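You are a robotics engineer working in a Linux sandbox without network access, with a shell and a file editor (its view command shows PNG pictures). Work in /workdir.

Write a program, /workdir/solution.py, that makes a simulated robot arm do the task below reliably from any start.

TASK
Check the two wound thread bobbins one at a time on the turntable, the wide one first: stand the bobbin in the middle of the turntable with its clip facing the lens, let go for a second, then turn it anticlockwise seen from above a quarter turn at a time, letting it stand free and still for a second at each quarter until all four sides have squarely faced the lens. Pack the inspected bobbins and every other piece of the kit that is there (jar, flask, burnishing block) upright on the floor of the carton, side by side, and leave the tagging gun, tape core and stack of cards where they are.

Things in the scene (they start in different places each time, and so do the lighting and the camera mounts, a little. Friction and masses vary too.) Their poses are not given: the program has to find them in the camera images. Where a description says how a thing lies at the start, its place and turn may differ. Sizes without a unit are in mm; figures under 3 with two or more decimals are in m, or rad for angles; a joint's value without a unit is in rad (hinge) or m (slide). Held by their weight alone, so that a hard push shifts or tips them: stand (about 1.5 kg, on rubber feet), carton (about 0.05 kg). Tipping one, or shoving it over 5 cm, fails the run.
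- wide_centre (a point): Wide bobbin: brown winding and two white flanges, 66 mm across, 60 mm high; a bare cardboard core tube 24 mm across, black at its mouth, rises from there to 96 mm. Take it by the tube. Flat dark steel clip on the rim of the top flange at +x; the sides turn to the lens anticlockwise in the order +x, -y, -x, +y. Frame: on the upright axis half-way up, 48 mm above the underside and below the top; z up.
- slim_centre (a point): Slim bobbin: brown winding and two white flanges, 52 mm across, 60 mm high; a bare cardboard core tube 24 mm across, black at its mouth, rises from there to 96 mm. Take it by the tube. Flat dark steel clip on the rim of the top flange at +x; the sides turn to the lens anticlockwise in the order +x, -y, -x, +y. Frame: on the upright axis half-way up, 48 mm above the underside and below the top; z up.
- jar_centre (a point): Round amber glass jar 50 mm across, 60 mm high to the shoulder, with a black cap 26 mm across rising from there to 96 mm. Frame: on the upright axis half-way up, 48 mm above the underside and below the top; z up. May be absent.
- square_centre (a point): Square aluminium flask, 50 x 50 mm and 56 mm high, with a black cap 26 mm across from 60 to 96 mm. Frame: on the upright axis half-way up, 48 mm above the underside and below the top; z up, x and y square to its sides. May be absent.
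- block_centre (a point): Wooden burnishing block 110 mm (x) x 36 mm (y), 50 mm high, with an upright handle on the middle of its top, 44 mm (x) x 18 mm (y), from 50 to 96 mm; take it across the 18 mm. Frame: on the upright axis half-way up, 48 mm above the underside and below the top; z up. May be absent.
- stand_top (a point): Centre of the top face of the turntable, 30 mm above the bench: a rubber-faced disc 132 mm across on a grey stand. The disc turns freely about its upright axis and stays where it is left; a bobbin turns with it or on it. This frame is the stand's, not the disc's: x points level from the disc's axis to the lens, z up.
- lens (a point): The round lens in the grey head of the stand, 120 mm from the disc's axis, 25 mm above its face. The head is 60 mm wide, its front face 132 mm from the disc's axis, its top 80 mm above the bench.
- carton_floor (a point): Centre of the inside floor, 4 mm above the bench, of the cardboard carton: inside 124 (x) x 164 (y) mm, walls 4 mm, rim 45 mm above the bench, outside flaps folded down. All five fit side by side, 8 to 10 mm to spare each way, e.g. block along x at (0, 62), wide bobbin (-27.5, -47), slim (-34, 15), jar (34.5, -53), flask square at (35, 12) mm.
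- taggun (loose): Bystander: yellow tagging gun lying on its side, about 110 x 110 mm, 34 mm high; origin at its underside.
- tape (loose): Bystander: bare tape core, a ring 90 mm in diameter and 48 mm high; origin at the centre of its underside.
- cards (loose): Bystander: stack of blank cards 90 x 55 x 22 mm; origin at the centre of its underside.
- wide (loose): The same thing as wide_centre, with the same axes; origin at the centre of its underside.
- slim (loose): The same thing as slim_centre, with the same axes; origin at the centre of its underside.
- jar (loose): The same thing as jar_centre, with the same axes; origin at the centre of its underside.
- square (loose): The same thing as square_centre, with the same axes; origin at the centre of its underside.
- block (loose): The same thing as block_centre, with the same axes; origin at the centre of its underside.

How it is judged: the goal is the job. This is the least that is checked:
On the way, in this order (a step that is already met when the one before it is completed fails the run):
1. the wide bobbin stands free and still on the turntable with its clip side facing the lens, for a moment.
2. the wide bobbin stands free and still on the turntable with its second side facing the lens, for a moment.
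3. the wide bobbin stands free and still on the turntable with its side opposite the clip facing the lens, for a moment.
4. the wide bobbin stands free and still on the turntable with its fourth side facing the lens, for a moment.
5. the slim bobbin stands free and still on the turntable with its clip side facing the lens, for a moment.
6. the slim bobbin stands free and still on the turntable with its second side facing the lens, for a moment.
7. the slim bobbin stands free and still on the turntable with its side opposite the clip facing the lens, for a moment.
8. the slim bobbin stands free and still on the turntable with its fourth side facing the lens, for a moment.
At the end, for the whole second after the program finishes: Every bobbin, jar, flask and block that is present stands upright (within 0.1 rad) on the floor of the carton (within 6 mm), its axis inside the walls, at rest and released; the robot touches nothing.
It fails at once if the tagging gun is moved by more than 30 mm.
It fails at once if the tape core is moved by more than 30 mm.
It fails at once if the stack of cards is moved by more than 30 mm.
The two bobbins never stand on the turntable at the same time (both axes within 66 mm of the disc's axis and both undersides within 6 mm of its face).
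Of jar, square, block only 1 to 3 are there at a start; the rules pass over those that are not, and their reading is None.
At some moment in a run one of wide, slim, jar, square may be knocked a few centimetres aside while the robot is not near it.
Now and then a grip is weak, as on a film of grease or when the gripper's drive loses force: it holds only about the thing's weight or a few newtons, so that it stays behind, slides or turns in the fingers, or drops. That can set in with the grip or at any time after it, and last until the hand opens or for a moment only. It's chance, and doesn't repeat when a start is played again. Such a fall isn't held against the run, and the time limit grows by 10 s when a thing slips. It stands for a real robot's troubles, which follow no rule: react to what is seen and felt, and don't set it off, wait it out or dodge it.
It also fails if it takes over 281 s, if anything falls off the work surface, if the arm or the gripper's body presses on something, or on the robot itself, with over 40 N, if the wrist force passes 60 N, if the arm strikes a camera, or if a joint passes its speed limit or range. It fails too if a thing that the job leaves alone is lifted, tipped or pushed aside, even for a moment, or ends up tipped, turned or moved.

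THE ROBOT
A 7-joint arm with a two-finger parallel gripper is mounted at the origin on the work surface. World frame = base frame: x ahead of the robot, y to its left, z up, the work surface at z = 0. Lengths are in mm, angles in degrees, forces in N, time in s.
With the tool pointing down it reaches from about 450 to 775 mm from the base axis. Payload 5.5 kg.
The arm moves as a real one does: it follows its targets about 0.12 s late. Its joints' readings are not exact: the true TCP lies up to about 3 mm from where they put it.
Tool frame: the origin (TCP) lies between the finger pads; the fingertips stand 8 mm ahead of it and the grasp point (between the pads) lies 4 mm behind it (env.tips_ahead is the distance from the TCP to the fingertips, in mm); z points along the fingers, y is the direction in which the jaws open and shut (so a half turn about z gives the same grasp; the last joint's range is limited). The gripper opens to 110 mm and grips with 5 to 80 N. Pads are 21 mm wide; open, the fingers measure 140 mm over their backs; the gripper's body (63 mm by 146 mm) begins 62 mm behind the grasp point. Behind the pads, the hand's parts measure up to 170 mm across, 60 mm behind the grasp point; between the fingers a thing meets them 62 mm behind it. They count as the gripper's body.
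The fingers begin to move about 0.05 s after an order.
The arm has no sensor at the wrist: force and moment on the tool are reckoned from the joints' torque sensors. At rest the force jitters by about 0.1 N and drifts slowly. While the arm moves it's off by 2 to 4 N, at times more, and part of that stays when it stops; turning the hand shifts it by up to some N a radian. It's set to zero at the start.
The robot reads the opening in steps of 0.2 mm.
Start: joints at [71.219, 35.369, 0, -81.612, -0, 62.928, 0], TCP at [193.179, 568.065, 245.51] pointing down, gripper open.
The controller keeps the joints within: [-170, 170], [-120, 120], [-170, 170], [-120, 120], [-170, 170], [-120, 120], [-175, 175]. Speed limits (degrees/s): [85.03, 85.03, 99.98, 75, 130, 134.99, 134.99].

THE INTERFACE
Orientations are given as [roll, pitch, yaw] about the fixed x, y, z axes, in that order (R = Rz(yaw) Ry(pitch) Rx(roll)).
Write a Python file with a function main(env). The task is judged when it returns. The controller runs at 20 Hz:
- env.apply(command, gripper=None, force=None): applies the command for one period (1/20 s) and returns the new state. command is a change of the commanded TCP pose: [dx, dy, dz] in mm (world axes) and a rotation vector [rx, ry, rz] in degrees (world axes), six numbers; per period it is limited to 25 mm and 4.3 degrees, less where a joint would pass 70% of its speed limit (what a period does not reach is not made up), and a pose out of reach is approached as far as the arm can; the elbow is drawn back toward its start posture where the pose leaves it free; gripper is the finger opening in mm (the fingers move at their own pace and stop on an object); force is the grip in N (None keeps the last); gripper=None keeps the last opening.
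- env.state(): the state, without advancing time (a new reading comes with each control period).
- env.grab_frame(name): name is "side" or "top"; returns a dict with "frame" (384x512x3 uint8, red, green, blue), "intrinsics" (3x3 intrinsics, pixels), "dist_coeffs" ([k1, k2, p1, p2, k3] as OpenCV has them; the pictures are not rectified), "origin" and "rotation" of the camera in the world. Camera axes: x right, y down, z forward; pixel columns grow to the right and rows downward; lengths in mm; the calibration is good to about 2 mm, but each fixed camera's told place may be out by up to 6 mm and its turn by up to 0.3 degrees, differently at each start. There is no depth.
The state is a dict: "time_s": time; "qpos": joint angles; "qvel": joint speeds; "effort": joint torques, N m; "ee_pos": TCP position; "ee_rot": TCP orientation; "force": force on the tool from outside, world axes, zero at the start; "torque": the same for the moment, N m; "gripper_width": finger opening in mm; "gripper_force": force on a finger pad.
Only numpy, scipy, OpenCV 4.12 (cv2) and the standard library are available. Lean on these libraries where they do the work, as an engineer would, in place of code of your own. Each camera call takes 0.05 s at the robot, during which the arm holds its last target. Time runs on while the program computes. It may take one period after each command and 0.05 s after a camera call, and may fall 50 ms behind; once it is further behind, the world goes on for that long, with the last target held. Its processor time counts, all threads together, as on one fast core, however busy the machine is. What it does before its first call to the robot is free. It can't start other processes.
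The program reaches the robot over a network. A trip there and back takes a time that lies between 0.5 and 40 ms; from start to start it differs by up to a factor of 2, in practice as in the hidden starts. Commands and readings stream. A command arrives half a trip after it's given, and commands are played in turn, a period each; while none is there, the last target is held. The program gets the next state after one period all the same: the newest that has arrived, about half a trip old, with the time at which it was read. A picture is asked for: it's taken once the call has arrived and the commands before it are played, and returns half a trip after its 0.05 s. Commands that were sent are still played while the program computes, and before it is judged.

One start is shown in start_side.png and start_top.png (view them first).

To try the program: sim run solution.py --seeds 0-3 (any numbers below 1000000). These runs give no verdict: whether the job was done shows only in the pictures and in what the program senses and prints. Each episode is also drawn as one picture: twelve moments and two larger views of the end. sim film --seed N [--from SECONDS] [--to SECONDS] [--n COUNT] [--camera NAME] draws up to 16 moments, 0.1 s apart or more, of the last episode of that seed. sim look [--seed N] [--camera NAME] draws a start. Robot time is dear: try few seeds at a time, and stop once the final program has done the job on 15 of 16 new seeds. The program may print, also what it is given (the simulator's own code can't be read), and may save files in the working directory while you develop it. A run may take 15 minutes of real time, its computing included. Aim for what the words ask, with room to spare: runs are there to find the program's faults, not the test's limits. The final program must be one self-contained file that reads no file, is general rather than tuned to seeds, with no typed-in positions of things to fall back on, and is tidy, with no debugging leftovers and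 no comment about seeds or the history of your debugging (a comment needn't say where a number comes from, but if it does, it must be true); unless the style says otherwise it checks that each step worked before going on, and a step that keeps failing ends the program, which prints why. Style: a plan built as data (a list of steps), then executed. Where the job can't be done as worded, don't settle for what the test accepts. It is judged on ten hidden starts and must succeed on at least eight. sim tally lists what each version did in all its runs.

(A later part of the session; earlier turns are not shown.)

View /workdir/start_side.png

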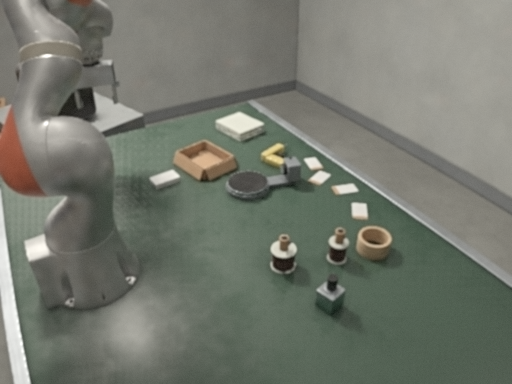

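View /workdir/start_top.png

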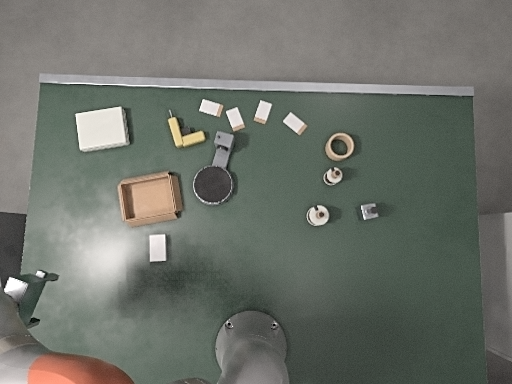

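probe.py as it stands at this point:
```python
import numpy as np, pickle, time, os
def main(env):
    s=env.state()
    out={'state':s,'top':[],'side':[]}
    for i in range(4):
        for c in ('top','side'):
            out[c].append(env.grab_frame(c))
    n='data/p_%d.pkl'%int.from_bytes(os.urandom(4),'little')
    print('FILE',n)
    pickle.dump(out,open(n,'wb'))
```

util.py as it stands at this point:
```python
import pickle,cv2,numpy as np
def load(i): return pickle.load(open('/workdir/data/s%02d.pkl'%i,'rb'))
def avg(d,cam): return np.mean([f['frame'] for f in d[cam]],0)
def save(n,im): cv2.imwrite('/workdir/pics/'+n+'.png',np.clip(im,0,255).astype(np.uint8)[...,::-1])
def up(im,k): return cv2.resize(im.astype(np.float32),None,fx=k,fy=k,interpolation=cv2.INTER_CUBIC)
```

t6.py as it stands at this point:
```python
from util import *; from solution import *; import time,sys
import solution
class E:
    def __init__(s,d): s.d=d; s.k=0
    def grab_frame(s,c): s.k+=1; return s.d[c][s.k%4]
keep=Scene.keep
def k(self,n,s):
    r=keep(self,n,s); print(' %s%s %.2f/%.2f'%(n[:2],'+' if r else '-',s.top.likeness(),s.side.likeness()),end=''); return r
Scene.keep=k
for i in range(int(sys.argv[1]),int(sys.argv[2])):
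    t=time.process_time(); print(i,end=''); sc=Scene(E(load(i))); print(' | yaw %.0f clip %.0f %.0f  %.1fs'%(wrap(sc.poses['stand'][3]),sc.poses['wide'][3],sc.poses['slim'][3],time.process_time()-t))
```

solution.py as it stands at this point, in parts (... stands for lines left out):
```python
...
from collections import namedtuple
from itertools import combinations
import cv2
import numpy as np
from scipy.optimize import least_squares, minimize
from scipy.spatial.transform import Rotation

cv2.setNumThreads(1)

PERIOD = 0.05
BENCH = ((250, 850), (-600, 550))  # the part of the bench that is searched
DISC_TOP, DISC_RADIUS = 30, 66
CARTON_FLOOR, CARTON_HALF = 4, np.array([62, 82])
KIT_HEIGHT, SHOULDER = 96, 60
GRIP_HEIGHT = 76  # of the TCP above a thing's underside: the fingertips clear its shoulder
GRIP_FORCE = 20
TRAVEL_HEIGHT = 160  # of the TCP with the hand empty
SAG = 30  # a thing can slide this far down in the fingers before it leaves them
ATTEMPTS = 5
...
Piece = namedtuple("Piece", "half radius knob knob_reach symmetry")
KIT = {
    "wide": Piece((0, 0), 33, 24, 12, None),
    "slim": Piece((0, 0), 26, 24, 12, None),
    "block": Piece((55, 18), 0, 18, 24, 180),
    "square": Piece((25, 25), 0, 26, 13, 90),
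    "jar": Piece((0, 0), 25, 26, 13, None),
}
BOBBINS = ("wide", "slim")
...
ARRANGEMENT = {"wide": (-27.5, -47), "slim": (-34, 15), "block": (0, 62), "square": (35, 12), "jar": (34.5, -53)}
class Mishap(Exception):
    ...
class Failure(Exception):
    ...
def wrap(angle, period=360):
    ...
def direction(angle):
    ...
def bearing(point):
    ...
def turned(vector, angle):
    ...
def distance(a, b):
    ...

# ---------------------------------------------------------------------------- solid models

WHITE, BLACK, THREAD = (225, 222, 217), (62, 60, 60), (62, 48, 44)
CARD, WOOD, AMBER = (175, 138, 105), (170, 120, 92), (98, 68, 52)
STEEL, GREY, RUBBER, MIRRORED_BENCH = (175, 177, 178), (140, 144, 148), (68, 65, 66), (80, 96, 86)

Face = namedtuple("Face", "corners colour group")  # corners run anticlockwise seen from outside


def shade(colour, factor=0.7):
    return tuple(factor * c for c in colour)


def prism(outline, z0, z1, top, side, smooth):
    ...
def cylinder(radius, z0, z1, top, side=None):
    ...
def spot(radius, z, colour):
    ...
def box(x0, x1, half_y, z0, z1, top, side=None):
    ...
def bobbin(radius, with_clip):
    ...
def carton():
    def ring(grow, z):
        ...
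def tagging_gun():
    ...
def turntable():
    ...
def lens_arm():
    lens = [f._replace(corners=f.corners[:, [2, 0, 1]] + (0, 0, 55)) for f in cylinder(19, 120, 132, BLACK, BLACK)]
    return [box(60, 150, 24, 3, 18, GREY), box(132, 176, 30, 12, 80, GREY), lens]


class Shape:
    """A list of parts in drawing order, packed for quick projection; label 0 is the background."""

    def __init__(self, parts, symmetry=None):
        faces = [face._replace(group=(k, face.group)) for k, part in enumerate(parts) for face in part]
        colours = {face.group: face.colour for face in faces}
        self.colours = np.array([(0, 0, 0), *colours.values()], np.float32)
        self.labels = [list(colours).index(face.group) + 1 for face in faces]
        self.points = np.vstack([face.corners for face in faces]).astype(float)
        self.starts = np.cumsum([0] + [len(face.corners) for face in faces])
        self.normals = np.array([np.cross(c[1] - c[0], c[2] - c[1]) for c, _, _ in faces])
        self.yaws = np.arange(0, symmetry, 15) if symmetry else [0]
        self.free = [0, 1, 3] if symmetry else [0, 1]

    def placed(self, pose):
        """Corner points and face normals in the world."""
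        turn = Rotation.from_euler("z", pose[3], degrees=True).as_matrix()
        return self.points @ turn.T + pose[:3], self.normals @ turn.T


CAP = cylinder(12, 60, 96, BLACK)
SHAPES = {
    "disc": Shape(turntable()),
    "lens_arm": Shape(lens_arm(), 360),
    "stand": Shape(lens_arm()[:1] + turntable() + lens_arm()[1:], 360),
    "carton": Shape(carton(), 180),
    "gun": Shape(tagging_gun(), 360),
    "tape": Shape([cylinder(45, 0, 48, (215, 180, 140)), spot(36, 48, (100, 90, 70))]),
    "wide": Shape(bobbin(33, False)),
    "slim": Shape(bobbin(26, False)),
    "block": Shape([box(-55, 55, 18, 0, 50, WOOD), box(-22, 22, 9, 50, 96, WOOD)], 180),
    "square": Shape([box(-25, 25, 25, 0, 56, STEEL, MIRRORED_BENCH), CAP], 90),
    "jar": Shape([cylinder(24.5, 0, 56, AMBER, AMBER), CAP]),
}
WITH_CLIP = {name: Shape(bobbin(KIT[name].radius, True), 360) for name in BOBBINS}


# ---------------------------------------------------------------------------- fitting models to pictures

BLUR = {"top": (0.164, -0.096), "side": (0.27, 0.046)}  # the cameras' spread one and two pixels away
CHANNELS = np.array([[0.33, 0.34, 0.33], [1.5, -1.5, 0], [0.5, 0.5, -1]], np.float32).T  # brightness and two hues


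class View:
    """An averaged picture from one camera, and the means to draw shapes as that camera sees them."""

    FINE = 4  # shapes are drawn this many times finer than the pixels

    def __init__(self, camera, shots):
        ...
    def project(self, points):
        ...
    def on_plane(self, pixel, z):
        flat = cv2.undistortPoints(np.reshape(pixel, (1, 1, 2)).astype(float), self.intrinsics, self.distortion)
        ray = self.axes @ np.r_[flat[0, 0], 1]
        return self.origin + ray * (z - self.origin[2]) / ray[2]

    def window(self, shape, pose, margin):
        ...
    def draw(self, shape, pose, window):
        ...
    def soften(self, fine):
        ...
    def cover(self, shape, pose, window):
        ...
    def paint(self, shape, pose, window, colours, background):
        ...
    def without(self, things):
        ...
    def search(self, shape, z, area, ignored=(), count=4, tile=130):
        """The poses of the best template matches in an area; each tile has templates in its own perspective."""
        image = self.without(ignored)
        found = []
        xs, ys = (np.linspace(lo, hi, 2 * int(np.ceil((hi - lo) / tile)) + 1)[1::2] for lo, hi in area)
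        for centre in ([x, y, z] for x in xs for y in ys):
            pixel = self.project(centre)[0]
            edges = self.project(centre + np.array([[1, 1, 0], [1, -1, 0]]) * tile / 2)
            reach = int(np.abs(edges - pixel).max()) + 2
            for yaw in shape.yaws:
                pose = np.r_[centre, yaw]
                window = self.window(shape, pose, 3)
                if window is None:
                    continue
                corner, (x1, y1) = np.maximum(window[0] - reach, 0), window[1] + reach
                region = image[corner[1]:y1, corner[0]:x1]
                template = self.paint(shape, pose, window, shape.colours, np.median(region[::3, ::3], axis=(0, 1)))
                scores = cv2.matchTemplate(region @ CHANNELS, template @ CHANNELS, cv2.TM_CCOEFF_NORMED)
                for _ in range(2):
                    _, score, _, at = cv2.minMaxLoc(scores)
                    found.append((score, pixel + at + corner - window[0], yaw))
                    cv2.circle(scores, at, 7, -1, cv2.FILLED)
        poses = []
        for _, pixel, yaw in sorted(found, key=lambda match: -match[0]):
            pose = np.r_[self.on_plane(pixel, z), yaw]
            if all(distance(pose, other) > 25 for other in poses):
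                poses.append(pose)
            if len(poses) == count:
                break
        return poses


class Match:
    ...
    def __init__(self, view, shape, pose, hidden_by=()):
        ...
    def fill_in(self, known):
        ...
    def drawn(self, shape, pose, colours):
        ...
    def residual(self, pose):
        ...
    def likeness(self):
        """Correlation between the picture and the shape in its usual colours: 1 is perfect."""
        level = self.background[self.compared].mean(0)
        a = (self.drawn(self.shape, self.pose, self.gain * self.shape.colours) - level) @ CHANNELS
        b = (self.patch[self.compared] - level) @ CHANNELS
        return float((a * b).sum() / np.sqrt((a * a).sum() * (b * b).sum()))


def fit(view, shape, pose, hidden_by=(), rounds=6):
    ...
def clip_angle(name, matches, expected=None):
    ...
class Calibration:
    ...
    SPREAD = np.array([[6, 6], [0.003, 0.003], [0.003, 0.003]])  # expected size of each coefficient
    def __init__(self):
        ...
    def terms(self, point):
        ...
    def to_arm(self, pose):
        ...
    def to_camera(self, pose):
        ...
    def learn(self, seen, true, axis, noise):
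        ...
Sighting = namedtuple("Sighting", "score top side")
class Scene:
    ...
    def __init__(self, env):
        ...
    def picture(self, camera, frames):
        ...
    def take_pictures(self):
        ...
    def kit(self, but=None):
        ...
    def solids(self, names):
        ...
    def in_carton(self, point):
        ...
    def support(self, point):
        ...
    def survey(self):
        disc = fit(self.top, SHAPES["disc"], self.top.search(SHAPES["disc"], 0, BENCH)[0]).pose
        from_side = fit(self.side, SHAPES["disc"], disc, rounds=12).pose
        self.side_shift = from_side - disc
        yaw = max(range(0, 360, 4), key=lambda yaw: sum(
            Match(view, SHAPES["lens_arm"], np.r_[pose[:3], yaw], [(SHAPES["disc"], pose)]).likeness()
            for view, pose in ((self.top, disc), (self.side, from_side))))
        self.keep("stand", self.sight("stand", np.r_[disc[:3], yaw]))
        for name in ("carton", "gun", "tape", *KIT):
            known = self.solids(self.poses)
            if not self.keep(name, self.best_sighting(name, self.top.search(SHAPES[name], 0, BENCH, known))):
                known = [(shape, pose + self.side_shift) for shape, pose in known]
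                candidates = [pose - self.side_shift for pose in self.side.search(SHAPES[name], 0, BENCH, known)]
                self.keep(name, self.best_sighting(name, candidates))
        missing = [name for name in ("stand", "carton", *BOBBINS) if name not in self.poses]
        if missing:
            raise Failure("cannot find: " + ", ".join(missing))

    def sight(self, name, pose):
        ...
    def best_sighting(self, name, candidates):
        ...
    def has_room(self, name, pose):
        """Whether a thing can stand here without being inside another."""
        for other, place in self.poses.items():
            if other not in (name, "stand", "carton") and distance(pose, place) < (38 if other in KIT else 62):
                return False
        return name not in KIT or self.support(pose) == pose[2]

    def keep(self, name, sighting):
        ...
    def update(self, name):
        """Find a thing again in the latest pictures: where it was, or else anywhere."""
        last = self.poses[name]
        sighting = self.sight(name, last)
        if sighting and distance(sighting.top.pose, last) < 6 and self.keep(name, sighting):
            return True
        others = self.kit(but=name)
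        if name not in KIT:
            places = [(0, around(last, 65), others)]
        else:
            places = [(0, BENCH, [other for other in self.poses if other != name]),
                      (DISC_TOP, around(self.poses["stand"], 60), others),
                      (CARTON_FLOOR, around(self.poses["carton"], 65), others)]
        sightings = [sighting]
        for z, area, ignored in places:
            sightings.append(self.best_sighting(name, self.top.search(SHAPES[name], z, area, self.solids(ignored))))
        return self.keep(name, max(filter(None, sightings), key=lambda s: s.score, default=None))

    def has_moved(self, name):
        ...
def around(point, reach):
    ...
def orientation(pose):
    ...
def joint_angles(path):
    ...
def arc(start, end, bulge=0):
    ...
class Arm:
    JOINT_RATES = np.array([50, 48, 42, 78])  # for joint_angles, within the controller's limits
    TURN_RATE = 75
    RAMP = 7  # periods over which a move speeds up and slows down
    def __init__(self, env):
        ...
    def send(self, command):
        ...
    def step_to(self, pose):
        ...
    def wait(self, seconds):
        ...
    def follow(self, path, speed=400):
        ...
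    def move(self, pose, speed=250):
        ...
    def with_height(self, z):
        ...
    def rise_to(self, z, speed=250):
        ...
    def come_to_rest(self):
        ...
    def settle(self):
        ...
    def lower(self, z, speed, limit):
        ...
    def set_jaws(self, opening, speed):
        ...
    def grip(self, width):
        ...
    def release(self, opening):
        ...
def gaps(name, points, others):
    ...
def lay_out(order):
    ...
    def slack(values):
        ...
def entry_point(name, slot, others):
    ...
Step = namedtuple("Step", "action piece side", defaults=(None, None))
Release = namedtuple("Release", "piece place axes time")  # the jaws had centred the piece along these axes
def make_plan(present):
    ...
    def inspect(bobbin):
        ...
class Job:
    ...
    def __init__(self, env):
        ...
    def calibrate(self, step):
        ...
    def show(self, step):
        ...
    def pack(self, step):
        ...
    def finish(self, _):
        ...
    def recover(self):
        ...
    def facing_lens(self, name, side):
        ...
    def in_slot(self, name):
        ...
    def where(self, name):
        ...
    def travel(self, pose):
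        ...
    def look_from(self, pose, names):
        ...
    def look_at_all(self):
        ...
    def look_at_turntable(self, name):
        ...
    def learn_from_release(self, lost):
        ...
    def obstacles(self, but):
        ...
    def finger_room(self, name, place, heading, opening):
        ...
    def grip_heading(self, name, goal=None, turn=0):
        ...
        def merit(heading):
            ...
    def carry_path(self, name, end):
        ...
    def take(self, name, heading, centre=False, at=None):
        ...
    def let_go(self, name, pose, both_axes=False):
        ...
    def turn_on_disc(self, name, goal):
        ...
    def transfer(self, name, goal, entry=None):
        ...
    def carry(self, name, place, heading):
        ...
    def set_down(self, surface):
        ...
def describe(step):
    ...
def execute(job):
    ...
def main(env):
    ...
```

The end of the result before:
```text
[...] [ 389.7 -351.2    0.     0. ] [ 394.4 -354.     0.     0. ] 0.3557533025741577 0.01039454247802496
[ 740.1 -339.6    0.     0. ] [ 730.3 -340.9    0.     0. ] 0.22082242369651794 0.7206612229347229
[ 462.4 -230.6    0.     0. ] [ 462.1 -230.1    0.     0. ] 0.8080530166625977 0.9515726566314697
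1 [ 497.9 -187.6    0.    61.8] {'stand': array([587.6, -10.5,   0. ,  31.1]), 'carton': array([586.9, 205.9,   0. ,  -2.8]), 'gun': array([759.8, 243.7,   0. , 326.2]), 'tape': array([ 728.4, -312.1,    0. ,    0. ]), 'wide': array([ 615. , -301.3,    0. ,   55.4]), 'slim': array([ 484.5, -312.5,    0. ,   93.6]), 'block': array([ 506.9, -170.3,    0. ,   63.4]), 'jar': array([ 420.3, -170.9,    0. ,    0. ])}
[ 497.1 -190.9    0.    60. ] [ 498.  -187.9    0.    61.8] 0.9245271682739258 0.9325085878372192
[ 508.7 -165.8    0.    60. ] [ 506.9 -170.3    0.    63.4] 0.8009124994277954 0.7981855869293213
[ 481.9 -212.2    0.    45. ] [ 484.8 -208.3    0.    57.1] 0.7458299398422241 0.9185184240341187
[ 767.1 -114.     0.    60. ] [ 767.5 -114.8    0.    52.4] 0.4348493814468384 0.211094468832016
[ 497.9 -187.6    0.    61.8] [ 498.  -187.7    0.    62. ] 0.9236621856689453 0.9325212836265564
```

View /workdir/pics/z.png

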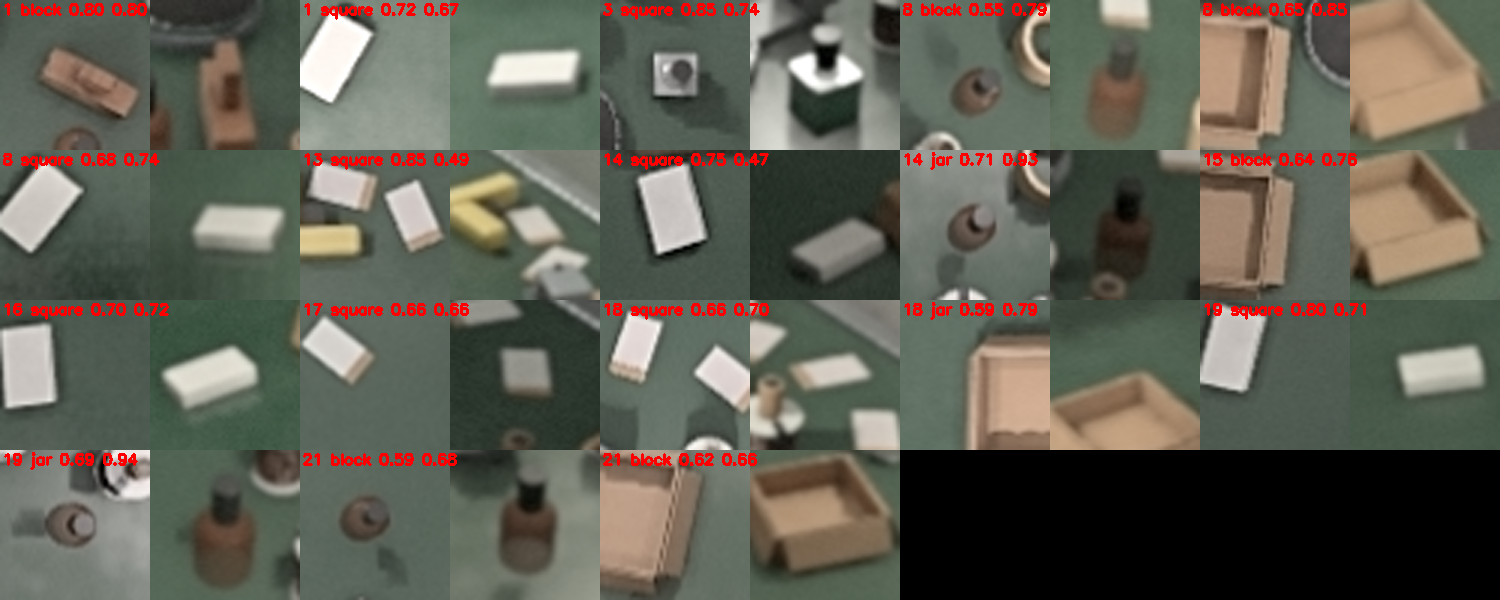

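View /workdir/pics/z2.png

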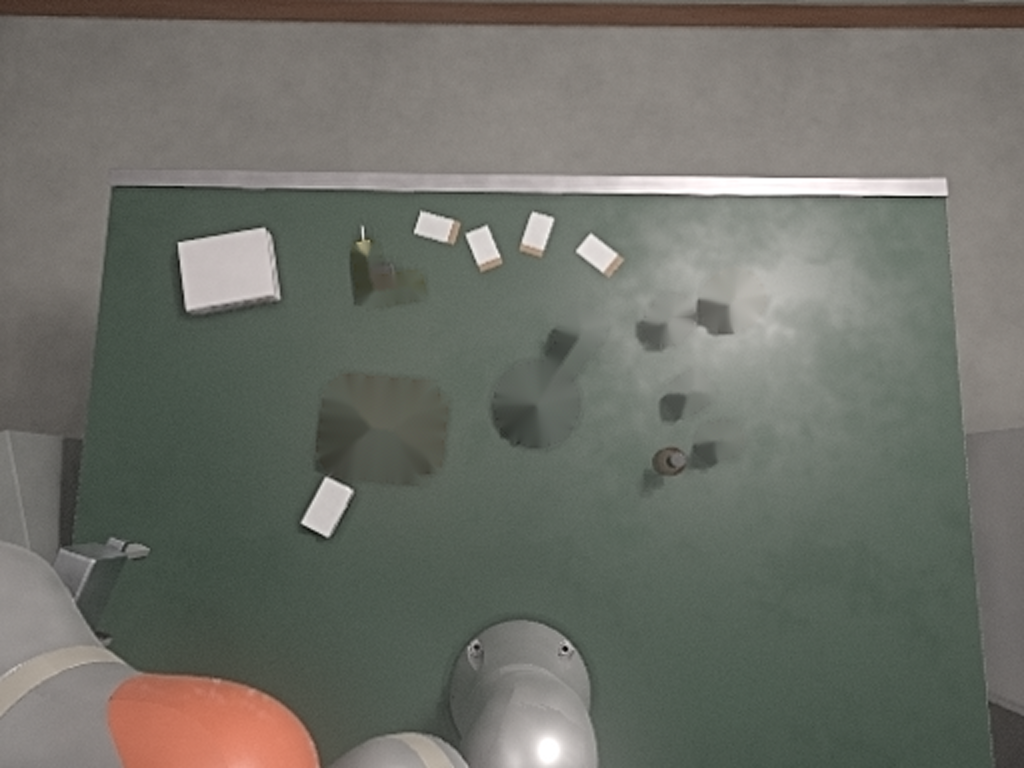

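```bash
cd /workdir; sim run probe.py --seeds 24-47 > log.txt; python3 - <<'E'
import re,os
t=open('/workdir/log.txt').read()
for s,f in re.findall(r'seed (\d+):.*?FILE (\S+)',t,re.S): os.rename('/workdir/'+f,'/workdir/data/s%02d.pkl'%int(s))
s=open('solution.py').read()
s=s.replace("return self.origin + ray * (z - self.origin[2]) / ray[2]","return np.r_[self.origin[:2] + ray[:2] * (z - self.origin[2]) / ray[2], z]")
s=s.replace('''        return name not in KIT or self.support(pose) == pose[2]
''','''        if name not in KIT:
            return True
        on_flaps = pose[2] == 0 and (np.abs(self.in_carton(pose)) < CARTON_HALF + 30).all()
        return self.support(pose) == pose[2] and not on_flaps and distance(pose, (0, 0)) < 810
''')
s=s.replace('''    "tape": Shape(''','''    "cards": Shape([box(-45, 45, 27.5, 0, 22, WHITE)], 180),
    "tape": Shape(''').replace('("carton", "gun", "tape", *KIT)','("carton", "gun", "tape", "cards", *KIT)')
s=s.replace("BENCH = ((250, 850), (-600, 550))","BENCH = ((200, 850), (-600, 450))")
s=s.replace('''    def __init__(self, parts, symmetry=None):''','''    def __init__(self, parts, symmetry=None, brightness=1):''').replace('''        self.free = [0, 1, 3] if''','''        self.channels = CHANNELS * np.float32([brightness, 1, 1])  # by which it is recognised
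        self.free = [0, 1, 3] if''')
s=s.replace("region @ CHANNELS, template @ CHANNELS","region @ shape.channels, template @ shape.channels").replace("- level) @ CHANNELS","- level) @ self.shape.channels")
s=s.replace("AMBER, AMBER), CAP])","AMBER, AMBER), CAP], brightness=0.35)")
l="CHANNELS = np.array([[0.33, 0.34, 0.33], [1.5, -1.5, 0], [0.5, 0.5, -1]], np.float32).T  # brightness and two hues\n"
s=s.replace(l,'').replace("\nFace = namedtuple",l+"\nFace = namedtuple")
open('solution.py','w').write(s)
E
sed -i "s/r=keep(self,n,s); print/r=keep(self,n,s)\n    if s: print/; s/,end=''); return r/,end='')\n    return r/" t6.py
export OMP_NUM_THREADS=1 OPENBLAS_NUM_THREADS=1; for k in 0 12 24 36; do python3 t6.py $k $((k+12)) > o$k.txt & done; wait; cat o0.txt o12.txt o24.txt o36.txt
```

```text
0 st+ 0.90/0.76 ca+ 0.94/0.96 gu+ 0.92/0.88 ta+ 0.88/0.89 ca+ 0.98/0.95 wi+ 0.94/0.94 sl+ 0.90/0.95 bl+ 0.94/0.95 sq+ 0.90/0.89 ja+ 0.91/0.92 | yaw -34 clip 19 66  7.0s
1 st+ 0.88/0.86 ca+ 0.95/0.96 gu+ 0.91/0.89 ta+ 0.87/0.88 ca+ 0.98/0.94 wi+ 0.94/0.95 sl+ 0.89/0.94 bl+ 0.92/0.93 sq- 0.50/0.32 sq- 0.68/0.61 ja+ 0.88/0.97 | yaw 31 clip 55 94  7.9s
2 st+ 0.90/0.83 ca+ 0.86/0.87 gu+ 0.91/0.85 ta+ 0.85/0.90 ca+ 0.98/0.81 wi+ 0.92/0.92 sl+ 0.90/0.93 bl+ 0.94/0.89 sq+ 0.85/0.87 ja+ 0.92/0.93 | yaw -28 clip 285 20  7.0s
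3 st+ 0.91/0.76 ca+ 0.85/0.88 gu+ 0.88/0.78 ta+ 0.86/0.83 ca+ 0.83/0.87 wi+ 0.93/0.90 sl+ 0.86/0.88 bl- 0.49/0.28 sq+ 0.86/0.75 ja- 0.20/0.59 ja- 0.34/0.48 | yaw 6 clip 85 247  8.5s
4 st+ 0.93/0.86 ca+ 0.94/0.96 gu+ 0.93/0.94 ta+ 0.86/0.92 ca+ 0.99/0.99 wi+ 0.93/0.89 sl+ 0.87/0.86 bl- 0.55/0.67 bl- 0.45/0.70 sq+ 0.86/0.88 ja+ 0.89/0.96 | yaw -30 clip 151 166  8.2s
5 st+ 0.92/0.72 ca+ 0.91/0.94 gu+ 0.92/0.89 ta+ 0.86/0.89 ca+ 0.95/0.93 wi+ 0.93/0.93 sl+ 0.88/0.88 bl- 0.45/0.30 sq+ 0.87/0.83 ja- 0.30/-0.11 ja- 0.62/0.60 | yaw -15 clip 167 215  8.4s
6 st+ 0.87/0.77 ca+ 0.91/0.95 gu+ 0.93/0.93 ta+ 0.86/0.87 ca+ 0.98/0.94 wi+ 0.90/0.90 sl+ 0.88/0.86 bl+ 0.91/0.97 sq+ 0.87/0.83 ja+ 0.87/0.96 | yaw -9 clip 95 142  7.3s
7 st+ 0.87/0.72 ca+ 0.89/0.93 gu+ 0.89/0.87 ta+ 0.86/0.84 ca+ 0.99/0.95 wi+ 0.94/0.89 sl+ 0.87/0.86 bl+ 0.89/0.79 sq+ 0.85/0.87 ja+ 0.87/0.90 | yaw -19 clip 327 152  7.2s
8 st+ 0.90/0.87 ca+ 0.92/0.97 gu+ 0.93/0.94 ta+ 0.86/0.93 ca+ 0.99/0.99 wi+ 0.91/0.92 sl+ 0.85/0.89 bl- 0.60/0.82 bl- 0.57/0.75 sq- 0.53/0.04 sq- 0.63/0.70 ja+ 0.90/0.97 | yaw 20 clip 125 200  9.2s
9 st+ 0.88/0.75 ca+ 0.90/0.93 gu+ 0.93/0.80 ta+ 0.88/0.89 ca+ 0.98/0.97 wi+ 0.93/0.95 sl+ 0.89/0.89 bl- 0.44/0.31 sq+ 0.86/0.85 ja- 0.41/-0.06 ja- -0.29/0.35 | yaw 19 clip 52 145  9.1s
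10 st+ 0.84/0.80 ca+ 0.89/0.91 gu+ 0.91/0.88 ta+ 0.88/0.91 ca+ 0.97/0.94 wi+ 0.95/0.90 sl+ 0.94/0.91 bl+ 0.92/0.95 sq+ 0.89/0.90 ja+ 0.72/0.76 | yaw -24 clip 338 279  7.0s
11 st+ 0.92/0.84 ca+ 0.94/0.97 gu+ 0.92/0.92 ta+ 0.88/0.93 ca+ 0.98/0.98 wi+ 0.91/0.91 sl+ 0.86/0.89 bl+ 0.87/0.94 sq+ 0.85/0.80 ja+ 0.89/0.97 | yaw -33 clip 236 110  6.8s
12 st+ 0.90/0.86 ca+ 0.91/0.93 gu+ 0.92/0.89 ta+ 0.82/0.92 ca+ 0.99/0.98 wi+ 0.91/0.91 sl+ 0.81/0.93 bl- 0.51/0.19 bl- 0.49/0.76 sq+ 0.87/0.84 ja+ 0.85/0.97 | yaw -23 clip 232 72  8.2s
13 st+ 0.91/0.79 ca+ 0.89/0.90 gu+ 0.92/0.90 ta+ 0.87/0.89 ca+ 0.97/0.90 wi+ 0.94/0.95 sl+ 0.89/0.91 bl+ 0.92/0.90 sq- 0.57/0.35 sq- 0.84/0.50 ja+ 0.89/0.92 | yaw -16 clip 71 118  7.8s
14 st+ 0.80/0.76 ca+ 0.89/0.90 gu+ 0.94/0.91 ta+ 0.75/0.83 ca+ 0.99/0.97 wi+ 0.91/0.92 sl+ 0.87/0.90 bl- 0.54/0.49 bl- 0.42/0.38 sq- 0.59/0.56 sq- 0.60/0.69 ja+ 0.81/0.95 | yaw 25 clip 3 30  9.1s
15 st+ 0.81/0.81 ca+ 0.89/0.92 gu+ 0.91/0.91 ta+ 0.69/0.86 ca+ 0.99/0.99 wi+ 0.84/0.94 sl+ 0.84/0.89 bl- 0.33/0.69 sq+ 0.82/0.86 ja+ 0.78/0.93 | yaw -32 clip 31 307  8.2s
16 st+ 0.90/0.87 ca+ 0.95/0.97 gu+ 0.92/0.95 ta+ 0.81/0.93 ca+ 0.99/0.99 wi+ 0.86/0.93 sl+ 0.84/0.95 bl+ 0.85/0.97 sq- 0.47/0.65 sq- 0.67/0.72 ja+ 0.87/0.97 | yaw -11 clip 317 23  7.6s
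17 st+ 0.92/0.76 ca+ 0.89/0.92 gu+ 0.93/0.91 ta+ 0.87/0.90 ca+ 0.97/0.95 wi+ 0.94/0.90 sl+ 0.90/0.89 bl+ 0.92/0.88 sq- 0.56/0.42 sq- 0.66/0.66 ja- 0.54/0.48 ja- 0.47/0.58 | yaw -9 clip 236 110  8.0s
18 st+ 0.83/0.80 ca+ 0.93/0.95 gu+ 0.93/0.93 ta+ 0.84/0.85 ca+ 0.98/0.95 wi+ 0.93/0.90 sl+ 0.91/0.87 bl+ 0.92/0.92 sq- 0.58/0.09 sq- 0.65/0.69 ja- 0.23/0.11 | yaw -30 clip 252 225  8.0s
19 st+ 0.92/0.89 ca+ 0.94/0.96 gu+ 0.92/0.94 ta+ 0.83/0.93 ca+ 0.99/0.99 wi+ 0.82/0.93 sl+ 0.86/0.90 bl+ 0.87/0.97 sq- 0.61/0.10 sq- 0.67/0.66 ja+ 0.76/0.96 | yaw -31 clip 135 310  7.7s
20 st+ 0.92/0.91 ca+ 0.93/0.97 gu+ 0.93/0.89 ta+ 0.87/0.93 ca+ 0.99/0.91 wi+ 0.90/0.95 sl+ 0.88/0.93 bl+ 0.86/0.97 sq+ 0.88/0.92 ja+ 0.87/0.97 | yaw 1 clip 224 73  7.1s
21 st+ 0.86/0.65 ca+ 0.90/0.94 gu+ 0.72/0.86 ta+ 0.86/0.82 ca+ 0.98/0.93 wi+ 0.92/0.88 sl+ 0.82/0.90 bl- 0.59/0.67 bl- 0.59/0.66 sq+ 0.84/0.82 ja+ 0.90/0.90 | yaw -28 clip 350 221  9.0s
22 st+ 0.87/0.63 ca+ 0.87/0.91 gu+ 0.85/0.82 ta+ 0.84/0.83 ca+ 0.98/0.95 wi+ 0.91/0.89 sl+ 0.91/0.83 bl+ 0.92/0.77 sq+ 0.89/0.82 ja+ 0.91/0.72 | yaw 11 clip 191 183  7.2s
23 st+ 0.84/0.77 ca+ 0.92/0.94 gu+ 0.91/0.92 ta+ 0.79/0.85 ca+ 0.99/0.99 wi+ 0.92/0.92 sl+ 0.89/0.87 bl+ 0.89/0.90 sq+ 0.86/0.85 ja+ 0.89/0.94 | yaw -27 clip 262 246  6.8s
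24 st+ 0.90/0.82 ca+ 0.92/0.93 gu+ 0.91/0.85 ta+ 0.86/0.84 ca+ 0.97/0.83 wi+ 0.93/0.87 sl+ 0.89/0.90 bl+ 0.92/0.86 sq+ 0.89/0.82 ja+ 0.90/0.90 | yaw 1 clip 240 118  7.0s
25 st+ 0.85/0.72 ca+ 0.89/0.91 gu+ 0.91/0.92 ta+ 0.75/0.88 ca+ 0.99/0.96 wi+ 0.86/0.92 sl+ 0.84/0.87 bl- 0.29/0.76 bl- 0.37/0.71 sq+ 0.82/0.81 ja+ 0.82/0.91 | yaw -9 clip 84 345  8.4s
26 st+ 0.89/0.84 ca+ 0.94/0.97 gu+ 0.92/0.91 ta+ 0.86/0.93 ca+ 0.99/0.99 wi+ 0.94/0.92 sl+ 0.89/0.91 bl- 0.44/0.27 bl- -0.02/0.13 sq+ 0.88/0.89 ja- 0.31/-0.08 | yaw 14 clip 217 68  8.5s
27 st+ 0.84/0.74 ca+ 0.92/0.96 gu+ 0.89/0.84 ta+ 0.84/0.84 ca+ 0.99/0.98 wi+ 0.91/0.90 sl+ 0.90/0.90 bl+ 0.89/0.87 sq+ 0.81/0.84 ja+ 0.83/0.92 | yaw -12 clip 313 330  6.9s
28 st+ 0.83/0.83 ca+ 0.89/0.89 gu+ 0.91/0.91 ta+ 0.80/0.86 ca+ 0.98/0.95 wi+ 0.89/0.85 sl+ 0.86/0.88 bl+ 0.86/0.89 sq+ 0.88/0.85 ja+ 0.87/0.96 | yaw -32 clip 277 26  6.8s
29 st+ 0.88/0.72 ca+ 0.87/0.90 gu+ 0.89/0.78 ta+ 0.87/0.83 ca+ 0.98/0.92 wi+ 0.95/0.90 sl+ 0.93/0.86 bl+ 0.92/0.88 sq+ 0.90/0.74 ja+ 0.91/0.91 | yaw -16 clip 257 347  7.1s
30 st+ 0.92/0.84 ca+ 0.91/0.94 gu+ 0.92/0.93 ta+ 0.83/0.91 ca+ 0.99/0.98 wi+ 0.91/0.92 sl+ 0.81/0.89 bl+ 0.83/0.96 sq+ 0.81/0.82 ja+ 0.87/0.95 | yaw 6 clip 352 126  7.3s
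31 st+ 0.90/0.87 ca+ 0.93/0.98 gu+ 0.94/0.95 ta+ 0.85/0.92 ca+ 0.99/0.99 wi+ 0.92/0.94 sl+ 0.84/0.87 bl+ 0.89/0.90 sq+ 0.83/0.86 ja+ 0.91/0.95 | yaw -2 clip 218 343  7.3s
32 st+ 0.92/0.78 ca+ 0.88/0.92 gu+ 0.94/0.90 ta+ 0.87/0.86 ca+ 0.94/0.87 wi+ 0.94/0.93 sl+ 0.91/0.85 bl- 0.53/0.51 bl- 0.57/0.82 sq- 0.67/0.63 sq- 0.71/0.58 ja+ 0.91/0.93 | yaw -12 clip 104 262  9.2s
33 st+ 0.85/0.80 ca+ 0.96/0.96 gu+ 0.93/0.92 ta+ 0.88/0.89 ca+ 0.98/0.95 wi+ 0.95/0.89 sl+ 0.93/0.91 bl+ 0.93/0.96 sq- 0.63/0.04 sq+ 0.80/0.68 ja+ 0.88/0.96 | yaw -17 clip 290 280  7.7s
34 st+ 0.91/0.84 ca+ 0.91/0.89 gu+ 0.92/0.92 ta+ 0.78/0.86 ca+ 0.99/0.97 wi+ 0.90/0.90 sl+ 0.84/0.86 bl+ 0.81/0.87 sq+ 0.88/0.89 ja- 0.26/-0.08 ja- -0.05/0.49 | yaw 10 clip 232 228  7.3s
35 st+ 0.91/0.82 ca+ 0.92/0.95 gu+ 0.93/0.92 ta+ 0.85/0.91 ca+ 0.98/0.98 wi+ 0.90/0.92 sl+ 0.90/0.84 bl- 0.47/0.47 bl- 0.17/0.60 sq+ 0.85/0.88 ja- 0.24/0.10 ja- -0.36/0.12 | yaw 31 clip 187 309  8.6s
36 st+ 0.85/0.74 ca+ 0.91/0.93 gu+ 0.91/0.90 ta+ 0.85/0.84 ca+ 0.98/0.96 wi+ 0.90/0.90 sl+ 0.90/0.86 bl+ 0.89/0.91 sq+ 0.83/0.80 ja+ 0.89/0.94 | yaw -7 clip 158 290  6.8s
37 st+ 0.92/0.77 ca+ 0.89/0.92 gu+ 0.91/0.89 ta+ 0.85/0.87 ca+ 0.97/0.94 wi+ 0.93/0.91 sl+ 0.89/0.89 bl- 0.47/0.56 bl- 0.49/0.66 sq- 0.53/0.26 sq+ 0.76/0.73 ja+ 0.90/0.95 | yaw 14 clip 206 181  9.3s
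38 st+ 0.89/0.80 ca+ 0.91/0.93 gu+ 0.94/0.89 ta+ 0.80/0.89 ca+ 0.99/0.97 wi+ 0.87/0.87 sl+ 0.86/0.86 bl+ 0.87/0.94 sq+ 0.80/0.82 | yaw 9 clip 183 345  7.2s
39 st+ 0.86/0.63 ca+ 0.91/0.90 gu+ 0.93/0.76 ta+ 0.70/0.79 ca+ 0.99/0.95 wi+ 0.92/0.84 sl+ 0.82/0.79 bl+ 0.87/0.78 sq- 0.81/0.19 sq- 0.18/0.84 ja+ 0.66/0.85 | yaw -14 clip 229 216  7.4s
40 st+ 0.91/0.73 ca+ 0.85/0.89 gu+ 0.92/0.89 ta+ 0.85/0.87 ca+ 0.98/0.96 wi+ 0.94/0.89 sl+ 0.91/0.85 bl+ 0.93/0.88 sq+ 0.86/0.89 ja+ 0.90/0.96 | yaw -31 clip 241 258  6.8s
41 st+ 0.87/0.78 ca+ 0.95/0.96 gu+ 0.90/0.88 ta+ 0.84/0.83 ca+ 0.97/0.95 wi+ 0.92/0.91 sl+ 0.86/0.86 bl+ 0.86/0.89 sq+ 0.90/0.86 ja+ 0.89/0.95 | yaw 22 clip 241 207  7.0s
42 st+ 0.85/0.79 ca+ 0.88/0.87 gu+ 0.91/0.90 ta+ 0.83/0.85 ca+ 0.99/0.97 wi+ 0.88/0.89 sl+ 0.88/0.86 bl+ 0.86/0.81 sq+ 0.81/0.79 ja+ 0.86/0.90 | yaw 13 clip 174 254  7.1s
43 st+ 0.89/0.82 ca+ 0.93/0.97 gu+ 0.94/0.93 ta+ 0.88/0.88 ca+ 0.96/0.94 wi+ 0.94/0.94 sl+ 0.90/0.92 bl- 0.52/0.68 bl- 0.52/0.67 sq+ 0.90/0.91 ja+ 0.92/0.96 | yaw 24 clip 280 195  8.8s
44 st+ 0.86/0.79 ca+ 0.83/0.89 gu+ 0.66/0.55 ta+ 0.85/0.85 ca+ 0.98/0.87 wi+ 0.94/0.87 sl+ 0.87/0.85 bl- 0.55/0.52 bl- 0.52/0.59 sq+ 0.86/0.79 ja+ 0.89/0.77 | yaw 33 clip 254 94  8.7s
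45 st+ 0.88/0.73 ca+ 0.89/0.93 gu+ 0.93/0.91 ta+ 0.88/0.89 ca+ 0.98/0.94 wi+ 0.93/0.94 sl+ 0.89/0.94 bl+ 0.93/0.95 sq- 0.60/0.37 sq+ 0.82/0.70 ja- 0.47/0.38 | yaw 22 clip 167 94  8.2s
46 st+ 0.82/0.84 ca+ 0.93/0.95 gu+ 0.94/0.95 ta+ 0.84/0.85 ca+ 0.98/0.97 wi+ 0.93/0.91 sl+ 0.89/0.90 bl- 0.61/0.57 bl- 0.51/0.71 sq+ 0.90/0.80 ja+ 0.92/0.93 | yaw 8 clip 254 65  8.4s
47 st+ 0.84/0.81 ca+ 0.91/0.91 gu+ 0.79/0.79 ta+ 0.87/0.75 ca+ 0.98/0.93 wi+ 0.93/0.92 sl+ 0.93/0.89 bl- 0.45/0.08 bl- 0.53/0.54 sq+ 0.88/0.84 ja- 0.34/0.08 | yaw -27 clip 340 336  8.4s
```

```bash
cd /workdir; cat > t9.py <<'E'
from util import *; from solution import *; import time,sys
class E:
    def __init__(s,d): s.d=d; s.k=0
    def grab_frame(s,c): s.k+=1; return s.d[c][s.k%4]
out=[]; hr=Scene.has_room; sight=Scene.sight
def sg(self,n,p):
    s=sight(self,n,p)
    if s and n in KIT and self.has_room(n,s.top.pose) and s.score>.5:
        out.append(dict(i=i,n=n,score=s.score,top=s.top.pose,side=s.side.pose,shift=self.side_shift,ht=[q[1] for q in s.top.hidden_by],hs=[(k,self.poses[k]) for k in self.kit()],gain=(self.sightings['cards'].top.gain,self.sightings['carton'].top.gain,self.sightings['carton'].side.gain)))
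    return s
Scene.sight=sg; fin={}
for i in range(int(sys.argv[1]),int(sys.argv[2])): fin[i]=Scene(E(load(i))).poses
pickle.dump((out,fin),open('c%s.pkl'%sys.argv[1],'wb'))
E
export OMP_NUM_THREADS=1 OPENBLAS_NUM_THREADS=1; for k in 0 12 24 36; do python3 t9.py $k $((k+12)) & done; wait
python3 - <<'E'
from util import *; from solution import *
fin={}
for k in (0,12,24,36): fin.update(pickle.load(open('c%d.pkl'%k,'rb'))[1])
ims=[]
for i in (10,33,37,39,44,45):
    d=load(i); r=[]
    for c,(x0,y0) in (('top',(130,70)),('side',(160,110))):
        v=View(c,d[c]); im=up(v.image[y0:y0+200,x0:x0+280],1.7).clip(0,255).astype(np.uint8)
        for n,p in fin[i].items():
            q=(v.project(p[:3]+[0,0,40])[0]-(x0,y0))*1.7; cv2.putText(im,n[:2],tuple((q+(10,0)).astype(int)),0,.5,(255,0,0),1)
        r.append(im)
    ims.append(np.hstack(r))
save('z',np.vstack([np.hstack(ims[k:k+2]) for k in(0,2,4)]))
E
```

View /workdir/pics/z.png

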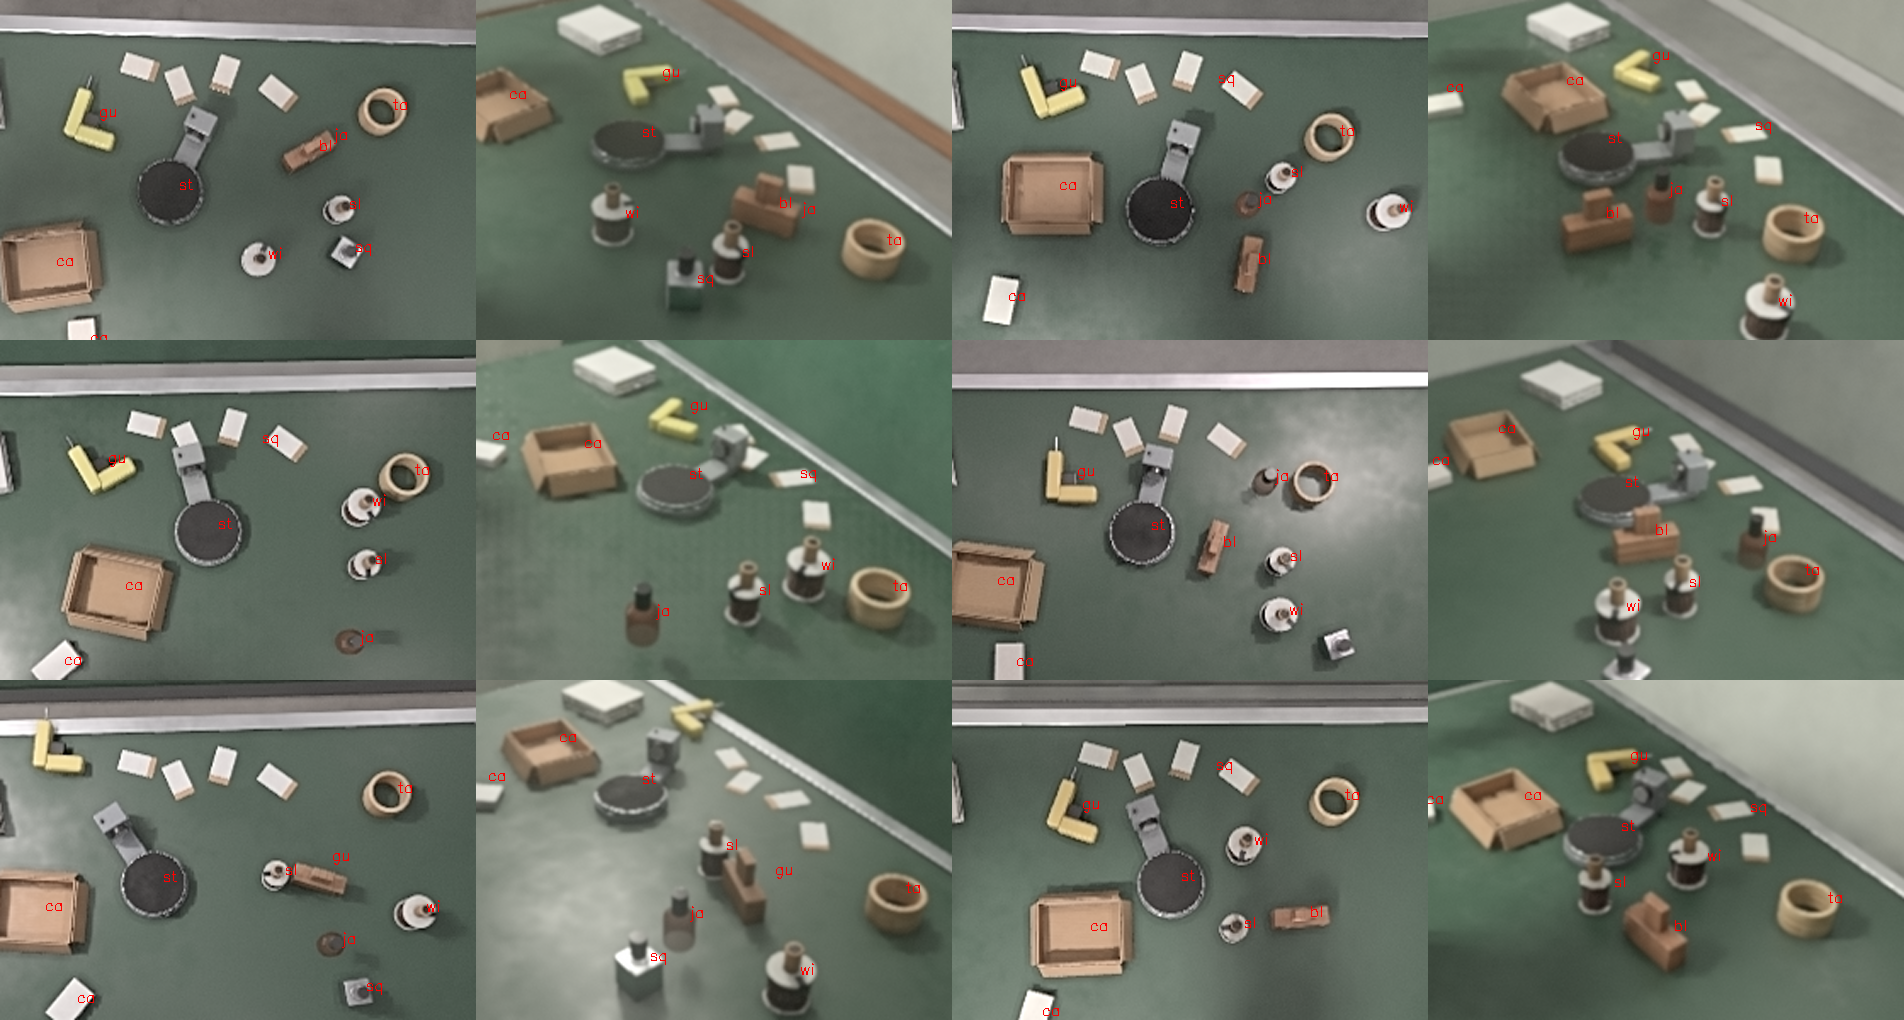

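```bash
cd /workdir; cat > t10.py <<'E'
from util import *; from solution import *
out=[];fin={}
for k in (0,12,24,36): o,f=pickle.load(open('c%d.pkl'%k,'rb')); out+=o; fin.update(f)
for i,n in ((10,'jar'),(33,'square'),(37,'square'),(45,'square')): del fin[i][n]
V={}
def feats(m):
    full=m.view.paint(m.shape,m.pose,m.window,m.gain*m.shape.colours,m.background)
    r=[m.likeness()]
    for s1,s2 in ((0.7,2.0),):
        a,b=[((cv2.GaussianBlur(x,(0,0),s1)-cv2.GaussianBlur(x,(0,0),s2))@m.shape.channels)[m.compared] for x in (np.float32(full),m.patch)]
        r.append((a*b).sum()/np.sqrt((a*a).sum()*(b*b).sum()))
    ins=m.compared&(m.view.cover(m.shape,m.pose,m.window)>.9)
    a,b=[(x@m.shape.channels)[ins] for x in (full,m.patch)]; a=a-a.mean(0); b=b-b.mean(0)
    r.append((a*b).sum()/np.sqrt((a*a).sum()*(b*b).sum()))
    return r
rows=[]
for o in out:
    i,n=o['i'],o['n']
    if i not in V: d=load(i); V[i]=[View(c,d[c][:2]) for c in('top','side')]
    true=n in fin[i] and distance(fin[i][n],o['top'])<3
    if not true and n in fin[i] and distance(fin[i][n],o['top'])<40: continue
    f=[]
    for v,p,sh in zip(V[i],(o['top'],o['side']),(0,o['shift'])):
        hb=[(SHAPES[k],q+sh) for k,q in o['hs'] if distance(q,v.origin)<distance(p,v.origin)]
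        f+=feats(Match(v,SHAPES[n],p,hb))
    rows.append((n,true,i,np.array(f),distance(o['side']-o['shift'],o['top']),o['top']))
np.set_printoptions(precision=2,suppress=True,linewidth=200)
for n in KIT:
    T=[r for r in rows if r[0]==n and r[1]]; F=[r for r in rows if r[0]==n and not r[1]]
    print(n,len(T),len(F),'true min',np.min([r[3] for r in T],0),'median',np.median([r[3] for r in T],0),'max drift',max(r[4] for r in T))
    for r in sorted(T,key=lambda r:r[3].mean())[:3]: print('   T',r[2],r[3],r[3].mean().round(2),r[4].round())
    for r in sorted(F,key=lambda r:-r[3].mean())[:5]: print('   F',r[2],r[3],r[3].mean().round(2),r[4].round(),r[5])
print([ (r[3],r[4],r[5]) for r in rows if r[2]==39 and r[0]=='square'])
E
OMP_NUM_THREADS=1 OPENBLAS_NUM_THREADS=1 python3 t10.py
```

```text
wide 48 69 true min [0.82 0.76 0.62 0.84 0.54 0.81] median [0.92 0.83 0.79 0.91 0.81 0.9 ] max drift 11.86282500133624
   T 39 [0.92 0.78 0.75 0.84 0.54 0.81] 0.77 12.0
   T 28 [0.89 0.76 0.73 0.85 0.68 0.84] 0.79 3.0
   T 30 [0.91 0.76 0.62 0.92 0.82 0.89] 0.82 1.0
   F 45 [0.69 0.5  0.47 0.78 0.31 0.77] 0.58 5.0 [ 457.81 -118.92    0.      0.  ]
   F 29 [0.69 0.4  0.36 0.75 0.51 0.77] 0.58 6.0 [ 430.71 -178.17    0.      0.  ]
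   F 2 [0.6  0.44 0.42 0.7  0.54 0.78] 0.58 4.0 [ 605.2  -129.84    0.      0.  ]
   F 24 [0.66 0.39 0.42 0.71 0.43 0.8 ] 0.57 2.0 [ 340.64 -250.56    0.      0.  ]
   F 3 [0.58 0.42 0.33 0.72 0.51 0.8 ] 0.56 3.0 [ 498.38 -167.46    0.      0.  ]
slim 48 42 true min [0.81 0.74 0.61 0.79 0.51 0.72] median [0.88 0.81 0.75 0.89 0.79 0.87] max drift 12.216510156081087
   T 39 [0.81 0.77 0.72 0.79 0.51 0.75] 0.73 12.0
   T 31 [0.84 0.74 0.61 0.87 0.78 0.81] 0.77 3.0
   T 38 [0.86 0.77 0.71 0.86 0.73 0.82] 0.79 1.0
   F 7 [0.71 0.54 0.6  0.67 0.59 0.71] 0.64 2.0 [ 597.93 -195.81    0.      0.  ]
   F 41 [0.82 0.71 0.69 0.49 0.46 0.52] 0.62 2.0 [ 461.27 -113.98    0.      0.  ]
   F 29 [0.82 0.62 0.63 0.6  0.33 0.67] 0.61 5.0 [ 430.81 -178.87    0.      0.  ]
   F 22 [0.78 0.64 0.65 0.56 0.34 0.69] 0.61 1.0 [ 466.09 -117.99    0.      0.  ]
   F 43 [0.78 0.57 0.65 0.55 0.39 0.61] 0.59 1.0 [ 382.92 -243.62    0.      0.  ]
block 30 58 true min [ 0.81  0.51  0.34  0.77 -0.02 -0.36] median [0.89 0.59 0.64 0.9  0.63 0.82] max drift 6.6188617026280845
   T 39 [ 0.87  0.52  0.48  0.78 -0.02 -0.36] 0.38 3.0
   T 18 [0.92 0.57 0.47 0.92 0.59 0.46] 0.65 5.0
   T 7 [0.89 0.56 0.52 0.79 0.51 0.87] 0.69 2.0
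   F 46 [0.48 0.31 0.05 0.74 0.34 0.46] 0.4 8.0 [ 584.2  -381.53    0.     32.91]
   F 8 [0.59 0.13 0.13 0.82 0.37 0.26] 0.38 2.0 [ 664.81 -271.71    0.     29.49]
   F 46 [0.61 0.26 0.35 0.57 0.23 0.16] 0.36 5.0 [ 579.32 -399.03    0.    132.84]
   F 31 [0.56 0.2  0.05 0.72 0.41 0.23] 0.36 3.0 [ 500.31 -260.66    0.     12.57]
   F 7 [0.53 0.24 0.22 0.67 0.25 0.21] 0.35 4.0 [ 452.56 -162.51    0.     71.43]
square 35 37 true min [0.8  0.78 0.72 0.74 0.61 0.74] median [0.86 0.85 0.78 0.84 0.77 0.84] max drift 13.17349116163875
   T 42 [0.81 0.86 0.78 0.79 0.61 0.8 ] 0.78 1.0
   T 38 [0.8  0.82 0.75 0.82 0.67 0.81] 0.78 7.0
   T 3 [0.86 0.83 0.74 0.75 0.74 0.76] 0.78 1.0
   F 32 [0.67 0.45 0.13 0.63 0.49 0.5 ] 0.48 5.0 [327.03 313.09   0.    13.32]
   F 37 [ 0.76  0.4  -0.18  0.73  0.47  0.63] 0.47 15.0 [781.51 -59.33   0.    68.56]
   F 17 [0.66 0.31 0.29 0.66 0.4  0.44] 0.46 13.0 [ 734.6  -169.43    0.     55.04]
   F 45 [ 0.82  0.49 -0.24  0.7   0.36  0.62] 0.46 12.0 [797.07 -68.98   0.    68.5 ]
   F 45 [0.69 0.3  0.26 0.64 0.42 0.42] 0.45 12.0 [ 748.16 -182.57    0.     55.36]
jar 36 8 true min [0.66 0.34 0.03 0.72 0.43 0.47] median [0.89 0.66 0.46 0.94 0.69 0.74] max drift 8.755778078301882
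   T 39 [0.66 0.34 0.17 0.85 0.43 0.58] 0.5 8.0
   T 15 [0.78 0.46 0.14 0.93 0.67 0.52] 0.58 4.0
   T 25 [0.82 0.56 0.03 0.91 0.67 0.59] 0.6 1.0
   F 10 [0.72 0.05 0.15 0.76 0.37 0.43] 0.41 4.0 [ 673.66 -235.      0.      0.  ]
   F 13 [0.62 0.23 0.37 0.49 0.23 0.52] 0.41 8.0 [ 783.38 -151.18    0.      0.  ]
   F 5 [0.62 0.12 0.26 0.6  0.28 0.55] 0.41 15.0 [ 768.8  -158.85    0.      0.  ]
   F 39 [0.52 0.15 0.44 0.54 0.19 0.51] 0.39 17.0 [763.1  246.85   0.     0.  ]
   F 41 [0.69 0.2  0.29 0.28 0.19 0.34] 0.33 9.0 [803.63  -8.42   0.     0.  ]
[(array([ 0.81,  0.83,  0.74,  0.18, -0.07, -0.02]), np.float64(6.677849714355361), array([ 337.86, -354.47,    0.  ,   17.74]))]
```

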